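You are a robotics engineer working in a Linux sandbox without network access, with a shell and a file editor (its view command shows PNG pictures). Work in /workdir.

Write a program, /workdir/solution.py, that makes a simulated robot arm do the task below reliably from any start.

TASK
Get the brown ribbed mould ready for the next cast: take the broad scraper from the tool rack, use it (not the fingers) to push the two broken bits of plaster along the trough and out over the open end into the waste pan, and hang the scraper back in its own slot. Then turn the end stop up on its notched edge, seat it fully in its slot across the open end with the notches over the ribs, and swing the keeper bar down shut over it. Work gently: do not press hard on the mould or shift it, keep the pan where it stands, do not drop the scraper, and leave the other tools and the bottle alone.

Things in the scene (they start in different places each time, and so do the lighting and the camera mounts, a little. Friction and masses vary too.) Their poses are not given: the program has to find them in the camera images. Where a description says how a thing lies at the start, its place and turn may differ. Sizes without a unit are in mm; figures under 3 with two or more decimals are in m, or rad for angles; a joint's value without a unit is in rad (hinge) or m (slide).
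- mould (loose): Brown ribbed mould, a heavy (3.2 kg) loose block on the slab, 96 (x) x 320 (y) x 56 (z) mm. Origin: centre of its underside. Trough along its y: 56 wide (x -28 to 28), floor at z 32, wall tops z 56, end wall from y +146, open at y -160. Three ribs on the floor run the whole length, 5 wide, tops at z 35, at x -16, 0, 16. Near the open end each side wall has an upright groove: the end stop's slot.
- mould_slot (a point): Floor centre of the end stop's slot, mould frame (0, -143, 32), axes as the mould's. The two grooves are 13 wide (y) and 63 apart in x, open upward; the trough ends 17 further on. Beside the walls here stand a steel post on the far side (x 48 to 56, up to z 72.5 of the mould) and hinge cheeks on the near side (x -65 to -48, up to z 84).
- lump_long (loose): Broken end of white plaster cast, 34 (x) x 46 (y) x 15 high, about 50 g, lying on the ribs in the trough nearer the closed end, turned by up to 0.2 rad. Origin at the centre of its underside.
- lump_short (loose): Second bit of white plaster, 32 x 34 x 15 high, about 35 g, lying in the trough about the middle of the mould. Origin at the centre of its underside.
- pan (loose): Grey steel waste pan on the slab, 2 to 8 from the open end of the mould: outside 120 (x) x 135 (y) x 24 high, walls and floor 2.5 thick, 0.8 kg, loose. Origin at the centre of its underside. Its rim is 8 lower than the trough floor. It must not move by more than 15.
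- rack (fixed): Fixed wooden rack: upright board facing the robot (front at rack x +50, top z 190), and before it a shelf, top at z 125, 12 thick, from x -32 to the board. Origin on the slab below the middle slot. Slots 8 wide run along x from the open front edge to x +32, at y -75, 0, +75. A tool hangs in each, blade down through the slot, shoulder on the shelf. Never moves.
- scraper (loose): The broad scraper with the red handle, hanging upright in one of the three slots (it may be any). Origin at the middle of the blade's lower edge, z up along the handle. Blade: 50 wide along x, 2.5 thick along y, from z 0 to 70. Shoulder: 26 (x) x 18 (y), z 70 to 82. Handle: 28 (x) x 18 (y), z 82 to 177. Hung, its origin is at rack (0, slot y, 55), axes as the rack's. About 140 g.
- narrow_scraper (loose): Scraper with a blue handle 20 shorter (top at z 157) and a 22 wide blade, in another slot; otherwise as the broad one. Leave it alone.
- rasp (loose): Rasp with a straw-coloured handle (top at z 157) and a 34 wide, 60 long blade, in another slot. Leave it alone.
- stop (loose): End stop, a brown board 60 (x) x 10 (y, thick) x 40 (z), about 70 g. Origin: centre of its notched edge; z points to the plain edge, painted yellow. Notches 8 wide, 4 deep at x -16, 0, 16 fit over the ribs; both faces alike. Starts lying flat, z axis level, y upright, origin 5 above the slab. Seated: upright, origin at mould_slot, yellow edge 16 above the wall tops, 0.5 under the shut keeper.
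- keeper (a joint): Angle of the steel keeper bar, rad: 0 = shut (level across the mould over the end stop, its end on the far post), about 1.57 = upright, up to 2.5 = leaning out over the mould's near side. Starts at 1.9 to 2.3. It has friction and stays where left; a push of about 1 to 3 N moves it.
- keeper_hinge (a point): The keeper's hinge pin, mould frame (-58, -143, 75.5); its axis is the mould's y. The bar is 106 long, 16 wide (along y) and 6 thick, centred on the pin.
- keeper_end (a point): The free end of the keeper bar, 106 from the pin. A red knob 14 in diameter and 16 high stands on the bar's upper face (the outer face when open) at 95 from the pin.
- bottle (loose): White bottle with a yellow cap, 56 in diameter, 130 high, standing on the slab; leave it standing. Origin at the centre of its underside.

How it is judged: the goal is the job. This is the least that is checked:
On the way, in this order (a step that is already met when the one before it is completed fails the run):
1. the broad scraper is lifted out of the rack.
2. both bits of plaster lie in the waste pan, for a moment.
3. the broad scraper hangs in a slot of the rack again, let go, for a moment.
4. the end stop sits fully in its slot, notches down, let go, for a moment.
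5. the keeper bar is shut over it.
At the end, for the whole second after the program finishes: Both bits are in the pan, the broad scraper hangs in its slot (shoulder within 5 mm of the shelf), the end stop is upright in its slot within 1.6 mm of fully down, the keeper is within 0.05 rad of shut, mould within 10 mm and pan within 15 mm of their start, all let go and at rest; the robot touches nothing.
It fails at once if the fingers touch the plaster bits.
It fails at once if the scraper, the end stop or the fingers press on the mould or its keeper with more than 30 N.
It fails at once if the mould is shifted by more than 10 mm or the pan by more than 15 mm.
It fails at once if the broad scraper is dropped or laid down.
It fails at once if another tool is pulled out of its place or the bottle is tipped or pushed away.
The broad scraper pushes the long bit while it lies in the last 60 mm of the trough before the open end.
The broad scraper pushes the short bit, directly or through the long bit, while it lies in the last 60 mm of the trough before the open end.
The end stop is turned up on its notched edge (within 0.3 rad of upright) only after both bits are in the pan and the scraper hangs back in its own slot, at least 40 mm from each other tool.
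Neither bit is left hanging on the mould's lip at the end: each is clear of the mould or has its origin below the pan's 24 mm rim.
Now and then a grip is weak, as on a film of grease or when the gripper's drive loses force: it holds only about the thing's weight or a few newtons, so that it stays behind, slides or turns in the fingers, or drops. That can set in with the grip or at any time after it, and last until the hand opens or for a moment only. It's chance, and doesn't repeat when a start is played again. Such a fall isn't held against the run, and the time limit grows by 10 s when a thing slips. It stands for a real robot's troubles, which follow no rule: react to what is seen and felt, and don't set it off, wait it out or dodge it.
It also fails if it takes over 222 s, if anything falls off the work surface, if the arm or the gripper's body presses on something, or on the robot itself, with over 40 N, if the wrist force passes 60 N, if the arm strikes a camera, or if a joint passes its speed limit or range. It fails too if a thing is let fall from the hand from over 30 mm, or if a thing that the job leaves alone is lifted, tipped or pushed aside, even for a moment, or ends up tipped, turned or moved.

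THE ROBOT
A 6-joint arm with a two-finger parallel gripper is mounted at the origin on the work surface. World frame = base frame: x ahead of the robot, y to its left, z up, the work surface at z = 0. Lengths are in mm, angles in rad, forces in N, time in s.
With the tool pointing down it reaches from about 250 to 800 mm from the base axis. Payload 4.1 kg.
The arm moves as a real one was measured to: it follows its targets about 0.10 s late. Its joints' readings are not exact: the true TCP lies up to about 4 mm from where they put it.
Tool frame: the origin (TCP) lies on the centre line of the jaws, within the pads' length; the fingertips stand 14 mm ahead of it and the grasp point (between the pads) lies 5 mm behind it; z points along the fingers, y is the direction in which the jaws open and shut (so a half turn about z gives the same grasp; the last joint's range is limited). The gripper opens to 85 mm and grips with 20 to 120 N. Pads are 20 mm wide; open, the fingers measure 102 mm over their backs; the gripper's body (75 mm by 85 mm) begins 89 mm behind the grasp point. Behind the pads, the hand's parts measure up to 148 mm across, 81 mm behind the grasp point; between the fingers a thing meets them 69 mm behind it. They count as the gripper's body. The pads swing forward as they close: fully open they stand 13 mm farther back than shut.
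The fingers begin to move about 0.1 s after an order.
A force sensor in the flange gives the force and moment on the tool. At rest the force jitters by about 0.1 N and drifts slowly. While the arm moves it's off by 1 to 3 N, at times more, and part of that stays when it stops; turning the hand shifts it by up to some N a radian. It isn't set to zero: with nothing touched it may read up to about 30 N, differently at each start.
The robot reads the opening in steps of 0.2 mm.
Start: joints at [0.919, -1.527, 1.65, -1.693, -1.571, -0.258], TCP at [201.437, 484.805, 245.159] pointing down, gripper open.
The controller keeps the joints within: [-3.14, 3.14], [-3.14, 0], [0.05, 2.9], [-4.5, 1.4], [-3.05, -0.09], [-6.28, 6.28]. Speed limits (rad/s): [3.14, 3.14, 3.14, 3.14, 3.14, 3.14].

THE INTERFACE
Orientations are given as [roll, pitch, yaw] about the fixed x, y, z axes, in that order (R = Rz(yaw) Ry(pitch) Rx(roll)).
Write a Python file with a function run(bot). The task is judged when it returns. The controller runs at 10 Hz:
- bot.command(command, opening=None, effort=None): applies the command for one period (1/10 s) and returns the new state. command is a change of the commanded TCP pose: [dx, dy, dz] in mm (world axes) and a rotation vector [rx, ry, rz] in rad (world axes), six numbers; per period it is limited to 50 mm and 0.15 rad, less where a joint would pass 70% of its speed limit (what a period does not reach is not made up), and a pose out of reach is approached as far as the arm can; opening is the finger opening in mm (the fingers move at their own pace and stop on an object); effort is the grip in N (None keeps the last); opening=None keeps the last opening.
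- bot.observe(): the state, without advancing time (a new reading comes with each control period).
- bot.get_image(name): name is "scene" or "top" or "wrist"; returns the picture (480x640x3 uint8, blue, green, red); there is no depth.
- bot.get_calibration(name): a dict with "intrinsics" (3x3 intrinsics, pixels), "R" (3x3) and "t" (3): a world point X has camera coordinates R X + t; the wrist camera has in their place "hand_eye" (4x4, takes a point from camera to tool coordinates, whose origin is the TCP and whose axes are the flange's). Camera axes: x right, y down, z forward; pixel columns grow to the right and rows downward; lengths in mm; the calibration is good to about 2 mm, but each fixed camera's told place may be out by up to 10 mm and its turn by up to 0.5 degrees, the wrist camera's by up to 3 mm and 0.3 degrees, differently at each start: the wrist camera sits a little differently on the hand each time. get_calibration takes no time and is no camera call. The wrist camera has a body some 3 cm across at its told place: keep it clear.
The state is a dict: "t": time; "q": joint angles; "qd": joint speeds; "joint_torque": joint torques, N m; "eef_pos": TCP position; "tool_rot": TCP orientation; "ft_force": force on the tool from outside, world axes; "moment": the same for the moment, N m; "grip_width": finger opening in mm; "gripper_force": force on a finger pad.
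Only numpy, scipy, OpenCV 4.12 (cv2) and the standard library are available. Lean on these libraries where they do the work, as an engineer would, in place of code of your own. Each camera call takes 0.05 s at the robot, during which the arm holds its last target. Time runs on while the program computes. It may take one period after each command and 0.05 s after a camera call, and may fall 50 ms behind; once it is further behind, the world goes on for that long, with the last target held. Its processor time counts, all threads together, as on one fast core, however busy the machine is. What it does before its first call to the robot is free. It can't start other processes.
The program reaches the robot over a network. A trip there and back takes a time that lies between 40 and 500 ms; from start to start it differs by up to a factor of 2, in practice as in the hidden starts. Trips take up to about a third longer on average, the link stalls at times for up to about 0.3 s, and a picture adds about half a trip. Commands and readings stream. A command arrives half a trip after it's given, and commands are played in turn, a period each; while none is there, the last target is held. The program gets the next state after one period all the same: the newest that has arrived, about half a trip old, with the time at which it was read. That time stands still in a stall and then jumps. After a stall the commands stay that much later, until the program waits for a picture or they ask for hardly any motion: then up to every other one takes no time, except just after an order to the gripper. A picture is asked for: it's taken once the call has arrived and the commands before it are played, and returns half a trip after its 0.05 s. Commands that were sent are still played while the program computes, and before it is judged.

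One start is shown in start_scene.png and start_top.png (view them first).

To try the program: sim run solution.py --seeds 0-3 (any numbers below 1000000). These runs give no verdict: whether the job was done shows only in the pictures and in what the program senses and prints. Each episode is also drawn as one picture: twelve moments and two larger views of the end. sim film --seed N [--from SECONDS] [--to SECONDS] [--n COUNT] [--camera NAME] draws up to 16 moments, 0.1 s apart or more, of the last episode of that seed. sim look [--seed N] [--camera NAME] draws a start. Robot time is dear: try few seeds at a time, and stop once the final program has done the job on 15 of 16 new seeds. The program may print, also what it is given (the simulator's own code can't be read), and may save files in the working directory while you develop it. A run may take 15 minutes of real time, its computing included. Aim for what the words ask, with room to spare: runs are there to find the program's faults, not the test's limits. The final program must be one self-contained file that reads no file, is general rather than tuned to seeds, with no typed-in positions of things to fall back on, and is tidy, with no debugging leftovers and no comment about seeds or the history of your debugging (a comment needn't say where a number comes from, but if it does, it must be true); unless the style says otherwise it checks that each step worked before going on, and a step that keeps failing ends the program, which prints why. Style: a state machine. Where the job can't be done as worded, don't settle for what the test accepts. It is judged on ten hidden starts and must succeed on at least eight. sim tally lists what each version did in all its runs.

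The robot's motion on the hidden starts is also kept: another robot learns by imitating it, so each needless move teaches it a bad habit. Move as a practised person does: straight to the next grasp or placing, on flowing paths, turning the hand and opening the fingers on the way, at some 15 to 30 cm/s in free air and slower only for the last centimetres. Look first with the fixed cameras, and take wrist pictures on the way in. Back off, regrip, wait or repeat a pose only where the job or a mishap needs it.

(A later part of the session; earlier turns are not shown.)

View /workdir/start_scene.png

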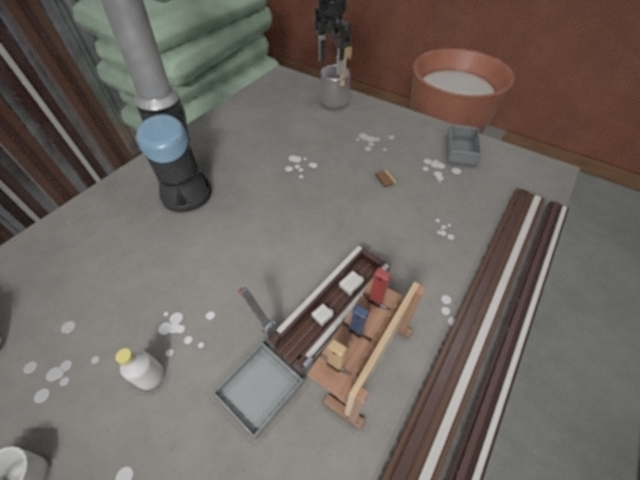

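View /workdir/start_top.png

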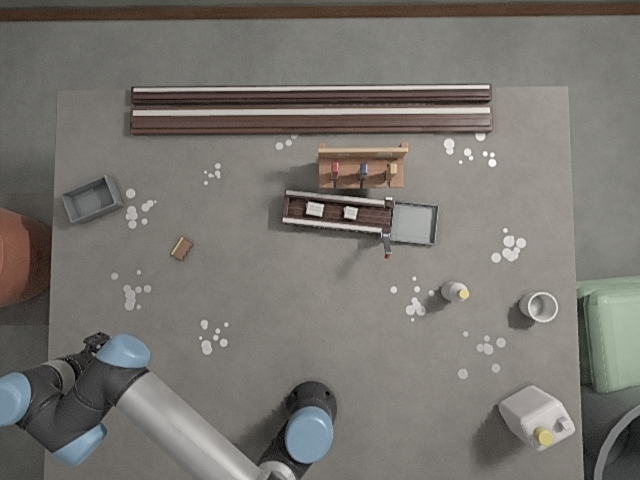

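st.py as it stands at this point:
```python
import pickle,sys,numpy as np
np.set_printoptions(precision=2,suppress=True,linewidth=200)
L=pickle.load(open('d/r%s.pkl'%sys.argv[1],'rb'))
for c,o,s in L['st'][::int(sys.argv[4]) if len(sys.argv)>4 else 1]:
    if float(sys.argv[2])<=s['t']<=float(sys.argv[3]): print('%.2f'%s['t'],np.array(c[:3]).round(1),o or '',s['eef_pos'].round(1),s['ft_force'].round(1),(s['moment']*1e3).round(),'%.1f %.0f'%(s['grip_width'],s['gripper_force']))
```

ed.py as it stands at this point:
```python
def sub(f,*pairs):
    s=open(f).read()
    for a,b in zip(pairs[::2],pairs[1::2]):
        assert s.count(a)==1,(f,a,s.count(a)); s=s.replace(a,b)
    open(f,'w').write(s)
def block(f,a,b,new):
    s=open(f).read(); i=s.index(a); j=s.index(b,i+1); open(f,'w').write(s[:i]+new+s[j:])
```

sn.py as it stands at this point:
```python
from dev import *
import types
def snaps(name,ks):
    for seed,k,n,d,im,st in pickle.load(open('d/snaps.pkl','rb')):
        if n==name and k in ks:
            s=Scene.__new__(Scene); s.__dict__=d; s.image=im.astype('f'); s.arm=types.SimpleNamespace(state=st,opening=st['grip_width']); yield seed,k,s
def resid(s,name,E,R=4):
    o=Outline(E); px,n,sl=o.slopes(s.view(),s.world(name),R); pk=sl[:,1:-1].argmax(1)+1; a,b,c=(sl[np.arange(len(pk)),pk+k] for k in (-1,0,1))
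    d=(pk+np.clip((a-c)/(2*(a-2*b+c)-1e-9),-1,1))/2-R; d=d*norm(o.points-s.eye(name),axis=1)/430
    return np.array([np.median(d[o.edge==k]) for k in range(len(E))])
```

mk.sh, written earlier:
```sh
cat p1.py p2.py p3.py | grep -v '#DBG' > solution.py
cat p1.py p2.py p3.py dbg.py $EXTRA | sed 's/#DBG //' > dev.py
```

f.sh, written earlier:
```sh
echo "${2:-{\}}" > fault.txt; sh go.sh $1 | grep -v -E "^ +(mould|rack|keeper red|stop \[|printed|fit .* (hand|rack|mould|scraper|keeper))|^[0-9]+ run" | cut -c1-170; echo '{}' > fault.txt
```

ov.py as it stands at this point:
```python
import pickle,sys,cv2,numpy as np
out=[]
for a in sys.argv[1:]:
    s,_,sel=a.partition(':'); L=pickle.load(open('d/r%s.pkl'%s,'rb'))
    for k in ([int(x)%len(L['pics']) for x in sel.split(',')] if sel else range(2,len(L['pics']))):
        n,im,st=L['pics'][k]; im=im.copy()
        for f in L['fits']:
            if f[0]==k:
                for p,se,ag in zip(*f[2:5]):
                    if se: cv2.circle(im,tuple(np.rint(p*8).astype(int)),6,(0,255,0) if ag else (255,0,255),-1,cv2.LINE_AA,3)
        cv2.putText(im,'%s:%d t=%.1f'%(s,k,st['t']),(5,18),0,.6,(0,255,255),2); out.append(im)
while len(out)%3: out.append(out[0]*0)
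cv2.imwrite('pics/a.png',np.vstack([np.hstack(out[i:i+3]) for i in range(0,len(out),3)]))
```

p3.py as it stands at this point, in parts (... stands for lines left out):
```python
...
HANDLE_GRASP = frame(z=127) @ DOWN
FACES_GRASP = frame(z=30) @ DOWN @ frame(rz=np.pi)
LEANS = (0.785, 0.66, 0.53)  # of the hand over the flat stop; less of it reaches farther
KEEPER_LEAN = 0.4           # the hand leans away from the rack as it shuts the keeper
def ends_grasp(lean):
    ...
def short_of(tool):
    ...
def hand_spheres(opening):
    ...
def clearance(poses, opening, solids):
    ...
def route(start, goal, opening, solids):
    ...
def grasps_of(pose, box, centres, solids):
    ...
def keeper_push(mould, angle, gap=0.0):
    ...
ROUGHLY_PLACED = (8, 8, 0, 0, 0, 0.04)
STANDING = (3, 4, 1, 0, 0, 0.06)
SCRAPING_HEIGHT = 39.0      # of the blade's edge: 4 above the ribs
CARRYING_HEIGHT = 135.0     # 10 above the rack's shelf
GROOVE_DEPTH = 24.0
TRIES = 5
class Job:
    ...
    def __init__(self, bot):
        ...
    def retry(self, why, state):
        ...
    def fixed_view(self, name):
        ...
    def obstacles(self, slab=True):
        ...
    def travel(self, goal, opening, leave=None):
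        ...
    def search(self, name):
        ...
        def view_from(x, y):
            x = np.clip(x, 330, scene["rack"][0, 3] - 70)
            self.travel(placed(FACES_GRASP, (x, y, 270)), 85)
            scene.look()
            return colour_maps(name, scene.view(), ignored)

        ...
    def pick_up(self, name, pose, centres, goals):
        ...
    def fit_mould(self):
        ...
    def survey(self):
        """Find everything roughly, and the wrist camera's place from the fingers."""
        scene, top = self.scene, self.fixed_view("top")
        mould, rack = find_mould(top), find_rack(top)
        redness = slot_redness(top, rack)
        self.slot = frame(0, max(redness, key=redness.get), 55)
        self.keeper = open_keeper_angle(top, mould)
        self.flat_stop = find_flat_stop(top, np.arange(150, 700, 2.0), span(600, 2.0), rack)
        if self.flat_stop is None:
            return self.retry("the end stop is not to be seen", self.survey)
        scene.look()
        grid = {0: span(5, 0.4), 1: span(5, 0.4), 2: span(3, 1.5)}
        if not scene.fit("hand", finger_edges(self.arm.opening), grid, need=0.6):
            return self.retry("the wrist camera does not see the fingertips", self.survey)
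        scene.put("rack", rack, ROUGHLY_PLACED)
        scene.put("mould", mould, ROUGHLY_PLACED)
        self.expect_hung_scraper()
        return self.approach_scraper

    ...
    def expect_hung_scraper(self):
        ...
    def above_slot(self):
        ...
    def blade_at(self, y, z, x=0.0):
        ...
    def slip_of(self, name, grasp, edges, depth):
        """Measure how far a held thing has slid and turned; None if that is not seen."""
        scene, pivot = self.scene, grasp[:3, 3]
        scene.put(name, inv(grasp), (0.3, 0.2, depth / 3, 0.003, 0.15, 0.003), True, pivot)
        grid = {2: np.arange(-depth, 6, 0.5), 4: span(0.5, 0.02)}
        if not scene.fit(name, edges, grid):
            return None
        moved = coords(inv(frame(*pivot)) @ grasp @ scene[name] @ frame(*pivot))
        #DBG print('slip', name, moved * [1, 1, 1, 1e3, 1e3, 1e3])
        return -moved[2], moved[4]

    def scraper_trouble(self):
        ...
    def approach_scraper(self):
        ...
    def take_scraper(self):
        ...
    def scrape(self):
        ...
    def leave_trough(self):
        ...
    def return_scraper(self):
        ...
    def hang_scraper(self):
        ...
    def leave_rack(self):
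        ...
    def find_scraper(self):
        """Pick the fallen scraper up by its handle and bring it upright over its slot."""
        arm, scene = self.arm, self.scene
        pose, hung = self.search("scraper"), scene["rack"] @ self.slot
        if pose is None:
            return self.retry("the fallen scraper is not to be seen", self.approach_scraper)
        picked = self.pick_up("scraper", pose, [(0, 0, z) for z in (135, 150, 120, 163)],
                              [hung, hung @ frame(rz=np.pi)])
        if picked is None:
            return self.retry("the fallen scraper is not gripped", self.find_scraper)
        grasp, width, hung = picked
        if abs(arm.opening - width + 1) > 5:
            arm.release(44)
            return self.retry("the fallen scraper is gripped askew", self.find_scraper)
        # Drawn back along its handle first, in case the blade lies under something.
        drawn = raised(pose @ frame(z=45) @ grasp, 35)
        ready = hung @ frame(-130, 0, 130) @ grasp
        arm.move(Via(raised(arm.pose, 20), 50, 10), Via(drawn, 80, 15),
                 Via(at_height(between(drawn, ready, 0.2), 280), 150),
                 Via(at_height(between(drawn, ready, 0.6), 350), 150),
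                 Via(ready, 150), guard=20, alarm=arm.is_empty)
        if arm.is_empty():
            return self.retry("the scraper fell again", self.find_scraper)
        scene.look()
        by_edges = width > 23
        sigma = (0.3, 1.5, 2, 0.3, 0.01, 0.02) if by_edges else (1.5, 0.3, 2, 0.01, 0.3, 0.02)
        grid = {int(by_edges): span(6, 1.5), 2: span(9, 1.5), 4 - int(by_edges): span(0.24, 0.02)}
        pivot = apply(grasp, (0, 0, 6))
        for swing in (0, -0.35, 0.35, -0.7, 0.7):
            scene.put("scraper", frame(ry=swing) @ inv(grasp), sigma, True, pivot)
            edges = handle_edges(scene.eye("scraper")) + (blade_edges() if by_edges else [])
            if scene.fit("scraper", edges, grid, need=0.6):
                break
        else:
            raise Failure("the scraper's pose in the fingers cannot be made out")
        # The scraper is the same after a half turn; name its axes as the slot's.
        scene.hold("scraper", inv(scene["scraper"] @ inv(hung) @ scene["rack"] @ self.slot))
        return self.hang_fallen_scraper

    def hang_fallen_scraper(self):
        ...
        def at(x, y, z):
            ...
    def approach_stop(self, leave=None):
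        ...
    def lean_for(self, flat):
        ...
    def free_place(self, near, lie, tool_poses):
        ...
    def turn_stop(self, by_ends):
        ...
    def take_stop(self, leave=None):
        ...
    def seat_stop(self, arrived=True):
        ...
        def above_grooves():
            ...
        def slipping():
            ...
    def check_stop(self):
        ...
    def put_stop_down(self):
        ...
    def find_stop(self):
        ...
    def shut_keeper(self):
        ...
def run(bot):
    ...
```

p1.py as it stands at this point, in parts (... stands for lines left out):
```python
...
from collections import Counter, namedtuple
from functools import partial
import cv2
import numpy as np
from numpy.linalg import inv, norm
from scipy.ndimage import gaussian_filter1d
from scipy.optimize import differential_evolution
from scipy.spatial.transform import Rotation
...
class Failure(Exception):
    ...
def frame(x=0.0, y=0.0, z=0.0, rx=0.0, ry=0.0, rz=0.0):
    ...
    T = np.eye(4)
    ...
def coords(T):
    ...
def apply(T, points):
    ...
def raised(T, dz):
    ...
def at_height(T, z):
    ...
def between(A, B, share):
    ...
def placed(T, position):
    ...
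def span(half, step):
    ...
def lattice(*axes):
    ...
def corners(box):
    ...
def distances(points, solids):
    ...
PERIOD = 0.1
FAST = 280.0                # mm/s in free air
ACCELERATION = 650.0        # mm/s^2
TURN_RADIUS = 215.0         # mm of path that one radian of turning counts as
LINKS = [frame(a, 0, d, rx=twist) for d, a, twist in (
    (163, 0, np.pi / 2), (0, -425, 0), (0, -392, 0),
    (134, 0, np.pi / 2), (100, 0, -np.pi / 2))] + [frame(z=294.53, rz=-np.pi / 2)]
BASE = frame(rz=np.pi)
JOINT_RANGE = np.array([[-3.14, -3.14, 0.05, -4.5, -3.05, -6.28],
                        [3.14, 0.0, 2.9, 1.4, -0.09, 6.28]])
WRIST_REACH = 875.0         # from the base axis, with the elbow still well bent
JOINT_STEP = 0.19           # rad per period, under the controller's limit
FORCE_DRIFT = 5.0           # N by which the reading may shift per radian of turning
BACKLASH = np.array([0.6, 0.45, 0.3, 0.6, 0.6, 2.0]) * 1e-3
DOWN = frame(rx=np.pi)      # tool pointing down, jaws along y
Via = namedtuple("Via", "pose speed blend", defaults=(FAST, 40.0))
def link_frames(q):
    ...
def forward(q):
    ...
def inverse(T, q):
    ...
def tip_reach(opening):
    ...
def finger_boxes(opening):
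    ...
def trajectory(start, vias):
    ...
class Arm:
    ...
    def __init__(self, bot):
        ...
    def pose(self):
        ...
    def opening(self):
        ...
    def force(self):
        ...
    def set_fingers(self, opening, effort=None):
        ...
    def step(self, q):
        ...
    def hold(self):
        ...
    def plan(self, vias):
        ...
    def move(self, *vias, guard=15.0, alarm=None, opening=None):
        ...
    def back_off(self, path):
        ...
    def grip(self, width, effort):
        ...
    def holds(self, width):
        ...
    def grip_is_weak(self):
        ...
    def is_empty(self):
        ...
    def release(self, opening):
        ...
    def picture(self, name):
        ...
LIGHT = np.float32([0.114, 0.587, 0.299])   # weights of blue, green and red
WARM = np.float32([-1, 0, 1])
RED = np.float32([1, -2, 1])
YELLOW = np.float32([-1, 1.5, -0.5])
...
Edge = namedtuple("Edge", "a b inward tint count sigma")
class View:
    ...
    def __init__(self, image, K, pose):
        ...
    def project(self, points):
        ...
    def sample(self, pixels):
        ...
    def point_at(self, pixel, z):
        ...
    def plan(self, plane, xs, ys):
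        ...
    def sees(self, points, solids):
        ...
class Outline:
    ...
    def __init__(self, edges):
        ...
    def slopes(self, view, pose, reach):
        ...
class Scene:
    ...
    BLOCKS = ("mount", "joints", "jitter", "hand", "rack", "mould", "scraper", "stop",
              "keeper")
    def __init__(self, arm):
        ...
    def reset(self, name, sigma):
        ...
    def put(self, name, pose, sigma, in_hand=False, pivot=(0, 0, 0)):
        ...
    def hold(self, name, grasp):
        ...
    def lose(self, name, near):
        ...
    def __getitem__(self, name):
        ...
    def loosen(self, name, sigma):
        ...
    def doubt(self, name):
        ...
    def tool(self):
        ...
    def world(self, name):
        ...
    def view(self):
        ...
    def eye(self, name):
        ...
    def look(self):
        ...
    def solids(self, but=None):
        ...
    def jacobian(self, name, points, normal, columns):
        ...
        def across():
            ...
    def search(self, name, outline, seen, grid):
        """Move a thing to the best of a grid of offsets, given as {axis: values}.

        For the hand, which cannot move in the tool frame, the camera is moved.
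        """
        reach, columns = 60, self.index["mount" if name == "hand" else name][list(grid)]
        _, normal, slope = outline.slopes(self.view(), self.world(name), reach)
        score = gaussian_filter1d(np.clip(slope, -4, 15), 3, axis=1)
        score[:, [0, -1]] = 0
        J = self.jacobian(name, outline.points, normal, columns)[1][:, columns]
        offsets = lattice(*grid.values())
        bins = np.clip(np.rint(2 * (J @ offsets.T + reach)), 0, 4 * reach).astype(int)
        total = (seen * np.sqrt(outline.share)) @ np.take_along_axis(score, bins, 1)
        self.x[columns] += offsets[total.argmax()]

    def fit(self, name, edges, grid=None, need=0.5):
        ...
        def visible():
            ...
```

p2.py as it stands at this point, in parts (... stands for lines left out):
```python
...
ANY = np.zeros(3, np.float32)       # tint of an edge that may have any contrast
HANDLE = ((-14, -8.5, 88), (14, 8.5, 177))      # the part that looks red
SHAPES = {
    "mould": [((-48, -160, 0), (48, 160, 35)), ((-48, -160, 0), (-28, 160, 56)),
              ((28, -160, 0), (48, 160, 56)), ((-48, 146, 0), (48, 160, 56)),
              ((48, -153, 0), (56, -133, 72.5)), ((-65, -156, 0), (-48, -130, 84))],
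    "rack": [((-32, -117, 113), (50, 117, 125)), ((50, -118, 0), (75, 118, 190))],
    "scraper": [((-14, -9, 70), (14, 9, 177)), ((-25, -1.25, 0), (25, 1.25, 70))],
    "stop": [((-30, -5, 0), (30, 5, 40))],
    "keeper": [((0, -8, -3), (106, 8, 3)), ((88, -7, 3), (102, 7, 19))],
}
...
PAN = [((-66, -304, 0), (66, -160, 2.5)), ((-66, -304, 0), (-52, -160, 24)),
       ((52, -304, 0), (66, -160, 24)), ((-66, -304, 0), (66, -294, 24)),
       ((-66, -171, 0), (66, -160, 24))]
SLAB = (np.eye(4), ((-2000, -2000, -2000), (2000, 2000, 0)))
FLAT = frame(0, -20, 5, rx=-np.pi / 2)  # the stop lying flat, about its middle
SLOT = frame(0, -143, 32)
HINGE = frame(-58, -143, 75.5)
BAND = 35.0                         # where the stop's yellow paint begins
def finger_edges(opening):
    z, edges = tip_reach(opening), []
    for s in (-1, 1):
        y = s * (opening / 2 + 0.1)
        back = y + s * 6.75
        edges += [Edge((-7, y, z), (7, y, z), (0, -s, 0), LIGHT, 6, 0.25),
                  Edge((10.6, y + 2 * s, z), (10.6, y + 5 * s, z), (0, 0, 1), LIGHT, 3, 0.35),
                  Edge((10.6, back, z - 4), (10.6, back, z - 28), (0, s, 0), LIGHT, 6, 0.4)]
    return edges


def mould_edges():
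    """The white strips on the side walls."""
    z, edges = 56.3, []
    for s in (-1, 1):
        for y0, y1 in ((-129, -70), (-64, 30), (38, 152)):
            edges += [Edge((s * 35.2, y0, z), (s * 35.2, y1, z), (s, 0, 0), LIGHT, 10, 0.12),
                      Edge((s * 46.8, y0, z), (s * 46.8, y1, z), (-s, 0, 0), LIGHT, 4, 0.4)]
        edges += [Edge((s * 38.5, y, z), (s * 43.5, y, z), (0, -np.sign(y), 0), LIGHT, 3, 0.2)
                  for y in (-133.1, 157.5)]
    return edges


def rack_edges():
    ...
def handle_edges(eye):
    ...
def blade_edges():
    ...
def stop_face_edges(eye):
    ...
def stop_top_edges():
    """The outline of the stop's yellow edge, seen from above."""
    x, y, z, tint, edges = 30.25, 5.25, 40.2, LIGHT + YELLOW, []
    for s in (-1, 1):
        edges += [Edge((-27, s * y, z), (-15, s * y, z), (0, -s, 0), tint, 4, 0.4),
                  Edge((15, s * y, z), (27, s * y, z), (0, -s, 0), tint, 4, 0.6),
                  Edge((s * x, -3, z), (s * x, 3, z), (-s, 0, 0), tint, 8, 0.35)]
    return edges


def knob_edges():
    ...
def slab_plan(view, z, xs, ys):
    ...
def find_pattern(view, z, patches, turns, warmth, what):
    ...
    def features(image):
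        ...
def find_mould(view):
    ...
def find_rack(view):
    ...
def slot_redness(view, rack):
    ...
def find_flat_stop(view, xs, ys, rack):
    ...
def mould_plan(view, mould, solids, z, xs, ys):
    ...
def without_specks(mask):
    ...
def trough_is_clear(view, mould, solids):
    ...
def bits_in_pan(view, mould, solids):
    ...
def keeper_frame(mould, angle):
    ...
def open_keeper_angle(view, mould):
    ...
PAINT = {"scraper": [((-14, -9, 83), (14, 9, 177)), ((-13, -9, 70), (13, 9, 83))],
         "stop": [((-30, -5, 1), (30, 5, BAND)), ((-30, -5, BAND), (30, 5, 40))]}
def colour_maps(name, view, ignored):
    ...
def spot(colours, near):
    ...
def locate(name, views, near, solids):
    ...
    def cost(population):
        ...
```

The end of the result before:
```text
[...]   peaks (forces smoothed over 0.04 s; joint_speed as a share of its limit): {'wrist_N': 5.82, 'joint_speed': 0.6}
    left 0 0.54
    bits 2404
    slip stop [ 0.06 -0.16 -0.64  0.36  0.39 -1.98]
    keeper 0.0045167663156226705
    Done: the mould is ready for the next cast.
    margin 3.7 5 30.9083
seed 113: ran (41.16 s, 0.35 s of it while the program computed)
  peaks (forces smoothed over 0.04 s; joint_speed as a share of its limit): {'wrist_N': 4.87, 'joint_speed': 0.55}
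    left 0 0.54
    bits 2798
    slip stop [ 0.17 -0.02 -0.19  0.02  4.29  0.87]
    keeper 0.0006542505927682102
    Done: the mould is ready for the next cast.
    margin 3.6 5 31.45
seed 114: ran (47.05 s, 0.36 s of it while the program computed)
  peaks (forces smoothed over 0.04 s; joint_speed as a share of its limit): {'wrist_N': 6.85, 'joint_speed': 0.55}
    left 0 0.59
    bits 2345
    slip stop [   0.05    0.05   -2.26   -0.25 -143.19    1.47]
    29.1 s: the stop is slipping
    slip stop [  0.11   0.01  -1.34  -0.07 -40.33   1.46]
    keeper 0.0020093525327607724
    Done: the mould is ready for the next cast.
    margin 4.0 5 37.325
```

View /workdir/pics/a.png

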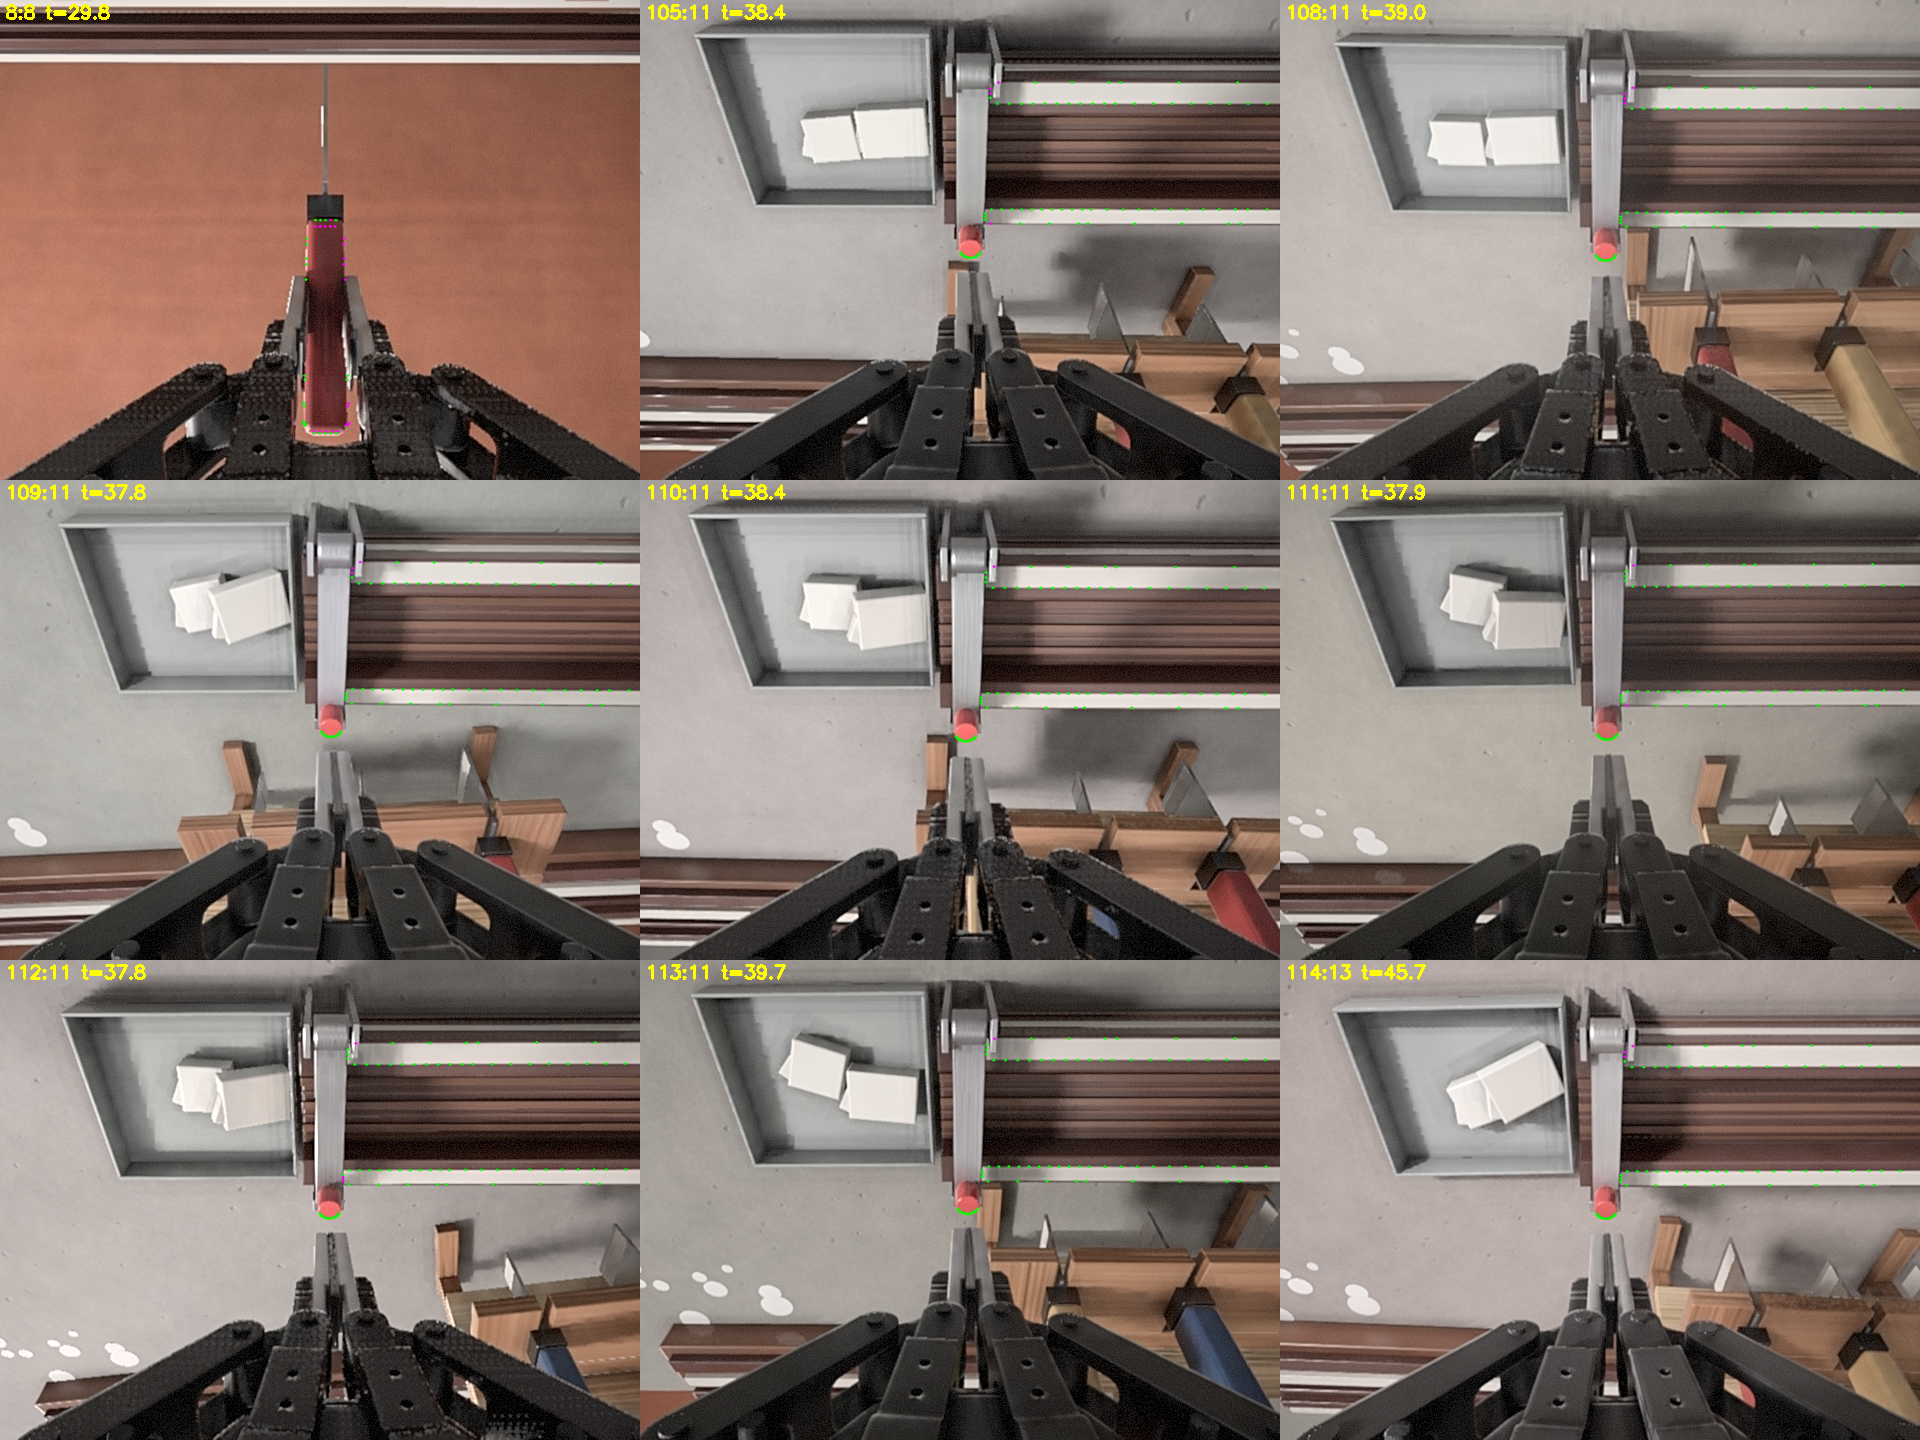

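```bash
cd /workdir; python3 st.py 114 26 29 | awk '{printf "%s/%s ", $(NF-1), $NF}'; echo; tac all.log | sed '/^seed 114: /q' | tac | grep -E "fit .* stop" | cut -c1-110; grep -A5 "^seed 110: " all.log | tail -1;  grep -A7 "^seed 110: " all.log | tail -2; python3 - <<'E'
import pickle,cv2,numpy as np
from ed import *
o=[]
for s,k in ((114,8),(114,9),(114,11),(109,9),(106,9),(110,9)):
    L=pickle.load(open('d/r%d.pkl'%s,'rb')); y=200; im=cv2.resize(L['pics'][k][1][y:y+200,290:350],None,fx=5,fy=5,interpolation=cv2.INTER_CUBIC)
    for f in L['fits']:
        if f[0]==k and f[1]=='stop':
            for p,se,ag in zip(*f[2:5]):
                if se: cv2.circle(im,tuple(((p-(290,y)+.5)*5).astype(int)),2,(0,160,0) if ag else (255,0,255),-1)
    o.append(im)
cv2.imwrite('pics/a.png',np.hstack(o))
block('p3.py','''        scene.look()
        by_edges''','        # The scraper is the same','''        if width > 23:
            # Held across its width it may have sagged, which shows from its flat side.
            scene.look()
            scene.put("scraper", inv(grasp), (0.3, 1.5, 2, 0.3, 0.01, 0.02), True,
                      apply(grasp, (0, 0, 6)))
            scene.fit("scraper", handle_edges(scene.eye("scraper")) + blade_edges(),
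                      {1: span(3, 1.5), 2: span(6, 1.5), 3: span(0.4, 0.02)})
''')
E
sh f.sh 8 "{'at':(1,69,3,5)}"; sh f.sh 7 "{'at':(1,66,3,6)}"
```

View /workdir/pics/a.png

```text
8.7/23 8.7/23 8.7/23 8.7/23 8.7/23 8.7/23 8.7/23 8.7/23 8.7/23 8.7/23 8.7/23 8.7/23 8.7/23 8.7/23 8.7/23 8.7/23 8.7/23 8.7/23 8.7/23 8.7/23 8.7/23 8.7/23 8.7/23 8.7/23 8.7/23 8.7/23 8.7/23 8.7/23 
      fit 18.7 stop 43/46 d [-0.2   0.   -1.78  0.   -2.93  0.  ] sd [0.82 0.   0.77] res 0.28 J 
      fit 24.9 stop 32/32 d [-1.88 -2.1   0.78  0.    0.   -4.44] sd [0.69 0.81 0.63] res 0.22 J 
      fit 29.1 stop 18/28 d [   0.05    0.05   -2.26   -0.25 -143.19    1.47] sd [0.3 0.1 0.6] res 0.04 J 
      fit 33.0 stop 32/32 d [ -1.18  -0.15  -0.14   0.     0.   -10.43] sd [0.52 0.66 0.59] res 0.22 J 
      fit 36.2 stop 26/29 d [  0.11   0.01  -1.34  -0.07 -40.33   1.46] sd [0.29 0.1  0.58] res 0.05 J 
      fit 40.4 stop 32/32 d [-0.21 -0.24  1.33  3.63 -0.92 -4.22] sd [0.54 0.74 0.75] res 0.03 J 
    keeper red 31.98108 4.5509033
    stop [[ 12.4  492.66  53.8    3.09]
     [  2.62 450.95 290.45   5.94]]
seed 8: ran (49.83 s, 0.99 s of it while the program computed)
  peaks (forces smoothed over 0.04 s; joint_speed as a share of its limit): {'wrist_N': 20.54, 'joint_speed': 0.43}
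    INJECT 12.15
    12.7 s: the stroke was broken off
    13.2 s: the scraper is not in the fingers
    locate [ -870. -2264. -2257. -2177.] [ 548.33 -325.23   24.06] [ 0.96 -0.18 -0.21]
    pick 18 [ 11.41  -0.   127.7   -2.75  -0.     1.52] [-0.27  0.66 -0.7 ] [ 0.85  0.   -0.53] 16
    GUARD 34.0333 [-6.71 -0.5   2.17]
    GUARD 38.2333 [-6.51  1.84  2.01]
    GUARD 42.3333 [-6.01 -0.89  2.07]
    GUARD 44.8333 [ 0.81  6.65 -0.12]
    GUARD 46.925 [ 0.3  -4.87 -0.23]
    Stopped: the blade does not find its slot.
    margin 0.5 4 38.125
seed 7: ran (25.32 s, 1.04 s of it while the program computed)
  peaks (forces smoothed over 0.04 s; joint_speed as a share of its limit): {'wrist_N': 3.72, 'joint_speed': 0.48}
    INJECT 11.3667
    12.4 s: the scraper is not in the fingers
    left 0 0.46
    bits 2899
    locate [-4797. -5165. -4751. -3371.] [ 639.48 -404.61   10.85] [-0.23 -0.97 -0.01]
    pick 28 [  0.   -12.83 144.55  -1.75  -1.75  -0.74] [ 0.24  0.68 -0.69] [ 0.   -0.72 -0.7 ] 16
    Stopped: a pose is out of the arm's reach.
    margin 2.8 4 21.1083
```

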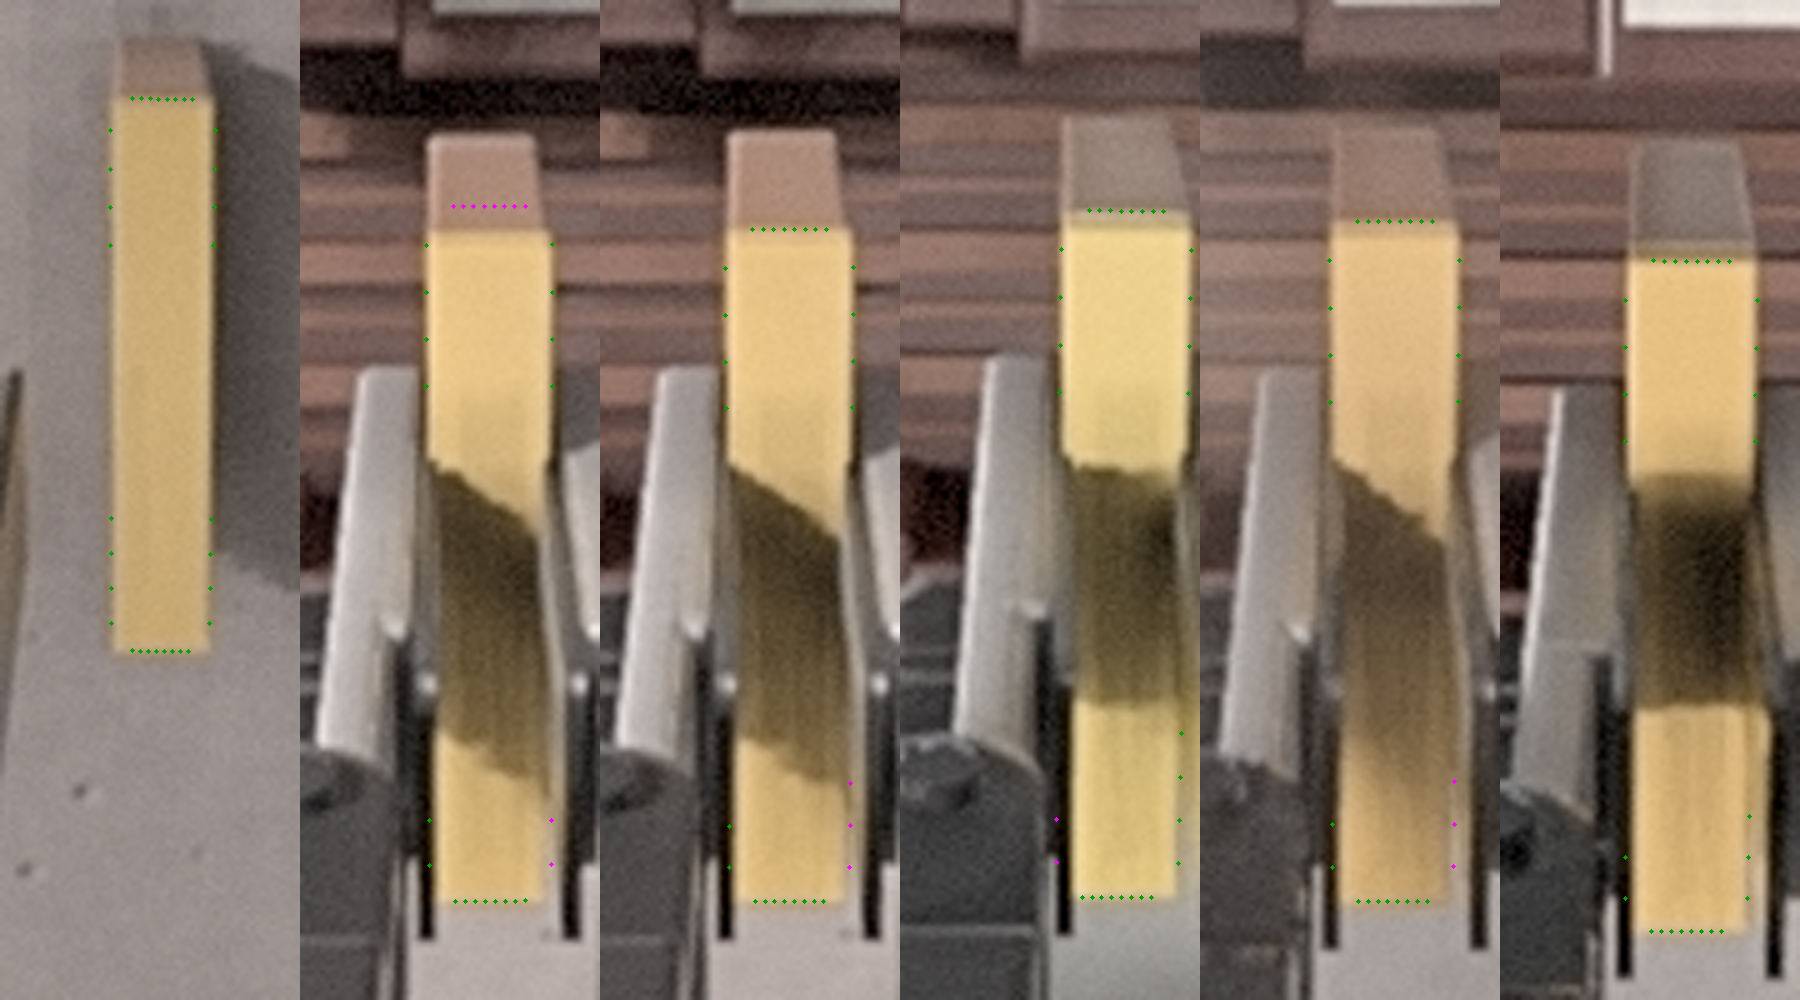

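```bash
cd /workdir; python3 - <<'E'
from ed import *
sub('p3.py','''        if not scene.fit(name, edges, grid):
''','''        ends = [edge for edge in edges if abs(edge.a[1] - edge.b[1]) > 1]
        if not (scene.fit(name, ends, need=0.7) or scene.fit(name, ends, grid, need=0.7)):
''')
sub('p1.py','np.clip(slope, -4, 15)','np.tanh(np.maximum(slope, -4) / 18)')
sub('p2.py','''    """The outline of the stop's yellow edge, seen from above."""''','''    """The outline of the stop's yellow edge, seen from above its end at -x."""''','''    for s in (-1, 1):
        edges += [Edge((-27''','''    for s in (-1, 1):
        end = z if s > 0 else z - 2     # some of the paint on the near end shows too
        edges += [Edge((-27''','(s * x, -3, z), (s * x, 3, z)','(s * x, -3, end), (s * x, 3, end)')
E
sh mk.sh; python3 - <<'E' | grep -v "fit "
from sn import *
for name,ks in (('stop',(8,)),('scraper',(3,5))):
  for seed,k,s in snaps(name,ks):
    s.lost=set(); j=Job.__new__(Job); j.scene=s
    j.slip_of(name,*((FACES_GRASP,stop_top_edges(),26) if name=='stop' else (HANDLE_GRASP,handle_edges(apply(HANDLE_GRASP,s.hand_eye[:3,3])),64)))
for s in (8,7):
  L=pickle.load(open('d/r%d.pkl'%s,'rb')); print([f for f in L['fits'] if f[1]=='rack'][-1][9][:3,3], L['st'][-1][2]['q'],L['st'][-1][2]['eef_pos'])
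E
python3 st.py 8 23.5 35 4;  sim film --seed 8 --from 29 --to 34.1 --n 4 --camera scene | awk '{print $2}' | xargs -I{} cp {} pics/c.png
```

View /workdir/pics/c.png

```text
slip stop [ -0.     0.    -0.29   0.02 -23.27  -0.04]
slip stop [ 0.    0.   -0.65 -0.04 36.12  0.04]
slip stop [ 0.    0.   -0.43 -0.   38.75  0.01]
slip stop [-0.02  0.   -7.72  0.   -0.68 -0.01]
slip stop [ 0.01 -0.    0.86  0.01 39.28 -0.02]
slip stop [ -0.    -0.    -1.3   -0.01 -17.84   0.01]
slip scraper [  0.     0.    -0.09   0.09 -16.01   0.11]
slip scraper [  0.    -0.    -0.27  -0.01 -18.13  -0.04]
slip scraper [  0.    -0.     1.23  -0.1  -15.48  -0.15]
slip scraper [  0.     0.     1.25   0.11 -18.84   0.14]
slip scraper [  0.     0.     0.02   0.07 -12.58   0.06]
slip scraper [  0.     0.     0.04   0.19 -11.38   0.22]
slip scraper [ 0.    0.    0.27  0.02 -4.79  0.06]
slip scraper [  0.     0.     0.09   0.08 -13.34   0.09]
slip scraper [ 0.    0.   -1.55  0.02  2.2   0.02]
slip scraper [ 0.    0.   -1.76  0.12 -2.58  0.23]
slip scraper [ 0.   -0.    0.17  0.03 -9.91 -0.02]
slip scraper [  0.     0.     0.11   0.12 -14.05   0.16]
slip scraper [ 0.    0.   -1.06  0.07  0.    0.07]
slip scraper [ 0.   -0.   -1.29 -0.03 -3.98 -0.11]
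[668.74   8.65   0.  ] [-0.36 -1.55  2.44 -3.44 -1.27 -3.35] [589.21  14.92 211.53]
[673.04  24.2    0.  ] [-0.99 -0.54  0.81 -1.28 -0.96  0.4 ] [ 635.93 -419.36   22.49]
23.82 [-0.1  0.4 -0.9]  [ 547.8 -328.1   39.2] [3.4 0.4 7.1] [-1210.  -467.    42.] 31.0 0
24.23 [-0.  0. -0.]  [ 547.2 -326.7   35.7] [3.4 0.6 6.8] [-1220.  -475.    47.] 31.0 0
24.63 [-0.1  0.1  5.3]  [ 547.2 -326.6   35.6] [3.5 0.3 7. ] [-1212.  -433.    54.] 15.5 37
25.02 [ 4.  -7.1  1. ]  [ 547.9 -327.8   50.9] [3.7 1.5 5.4] [-1429.  -544.    58.] 15.5 37
25.43 [ 4.3 -0.6  9.1]  [ 562.5 -350.6   58.6] [3.2 0.5 4.9] [-1535.  -599.    45.] 15.5 37
25.82 [ 2.7  4.7 13.9]  [ 578.6 -351.9   92.7] [ 4.1 -0.4  5.6] [-1450.  -557.    46.] 15.5 37
26.06 [ 2.7  4.7 13.9]  [ 585.1 -340.9  125.4] [4.1 0.6 5.9] [-1397.  -503.    46.] 15.5 37
26.63 [ 2.7  4.7 13.9]  [ 597.3 -320.   186.8] [4.3 0.3 5.6] [-1302.  -411.    53.] 15.5 37
27.02 [ 5.9 10.2  9.3]  [ 607.9 -301.2  241.6] [3.3 0.7 6.1] [-1215.  -309.    56.] 15.5 37
27.41 [ 6.9 12.   5.7]  [ 625.3 -272.3  285.9] [ 5.  -0.   7.3] [-1092.  -152.    61.] 15.5 37
27.82 [ 6.9 12.   5.7]  [ 653.7 -222.7  310.9] [5.2 1.1 7.5] [-848.  156.   73.] 15.5 37
28.23 [ 7.5 12.9  0.4]  [ 681.3 -174.7  333.5] [3.5 0.7 8.5] [-624.  504.   64.] 15.5 37
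28.62 [ 7.3 12.7 -3.1]  [ 709.6 -126.1  345.6] [4.9 0.9 9.6] [-437.  829.   68.] 15.5 37
29.02 [ 7.3 12.6 -3.1]  [739.4 -74.2 334.2] [ 4.4  1.5 10.4] [-300. 1217.   57.] 15.5 37
29.43 [ 1.7  2.9 -0.7]  [768.6 -23.6 321.1] [ 2.4  2.2 11. ] [-187. 1543.   56.] 15.5 37
29.82 [-14.6  -0.   -2.9]  [786.    9.8 312.4] [ 3.1  2.3 10.3] [-124. 1723.   85.] 15.5 37
30.23 [-14.6  -0.   -2.9]  [743.5   9.4 305.2] [ 3.2  2.9 10.7] [-161. 1736.   49.] 15.5 37
30.62 [-14.5  -0.   -2.9]  [685.4   9.2 294.4] [ 8.1  2.7 11.5] [-169.  240.   47.] 15.5 39
31.03 [-4.7 -0.  -6.4]  [625.9   8.9 282.7] [ 2.7  4.  10.5] [-128. 1824.  106.] 15.5 42
31.43 [ 0.5  0.2 -7.9]  [586.6   8.9 259.1] [ 2.7  2.4 10.7] [-162. 1771.   47.] 15.5 42
31.82 [2. 0. 0.]  [584.2   9.1 228.3] [ 2.8  3.2 11.3] [-160. 1750.   39.] 15.5 42
32.23 [0.7 0.  0. ]  [587.7   9.3 211.1] [ 2.4  2.9 11.3] [-164. 1754.   48.] 15.5 42
32.63 [0.7 0.  0. ]  [591.2   9.2 211.3] [ 1.9  3.  10.4] [-146. 1745.   38.] 15.5 42
33.03 [0.7 0.  0. ]  [594.    9.3 211.3] [ 2.1  3.2 10.8] [-155. 1747.   47.] 15.5 42
33.42 [0.7 0.  0. ]  [596.7   9.3 211.3] [ 2.2  3.2 10.9] [-154. 1743.   50.] 15.5 42
33.83 [0.7 0.  0. ]  [599.5   9.3 211.3] [ 2.4  2.7 10.7] [-158. 1754.   46.] 15.5 42
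34.23 [-0.9 -0.2  0.2]  [602.2   9.3 211.3] [-12.6   3.2  15.9] [-143. 3180.   60.] 15.5 43
34.62 [-0.7  0.  -0. ]  [601.7   9.2 211.2] [-2.   3.4 10.6] [-114. 2882.  126.] 15.5 42
```

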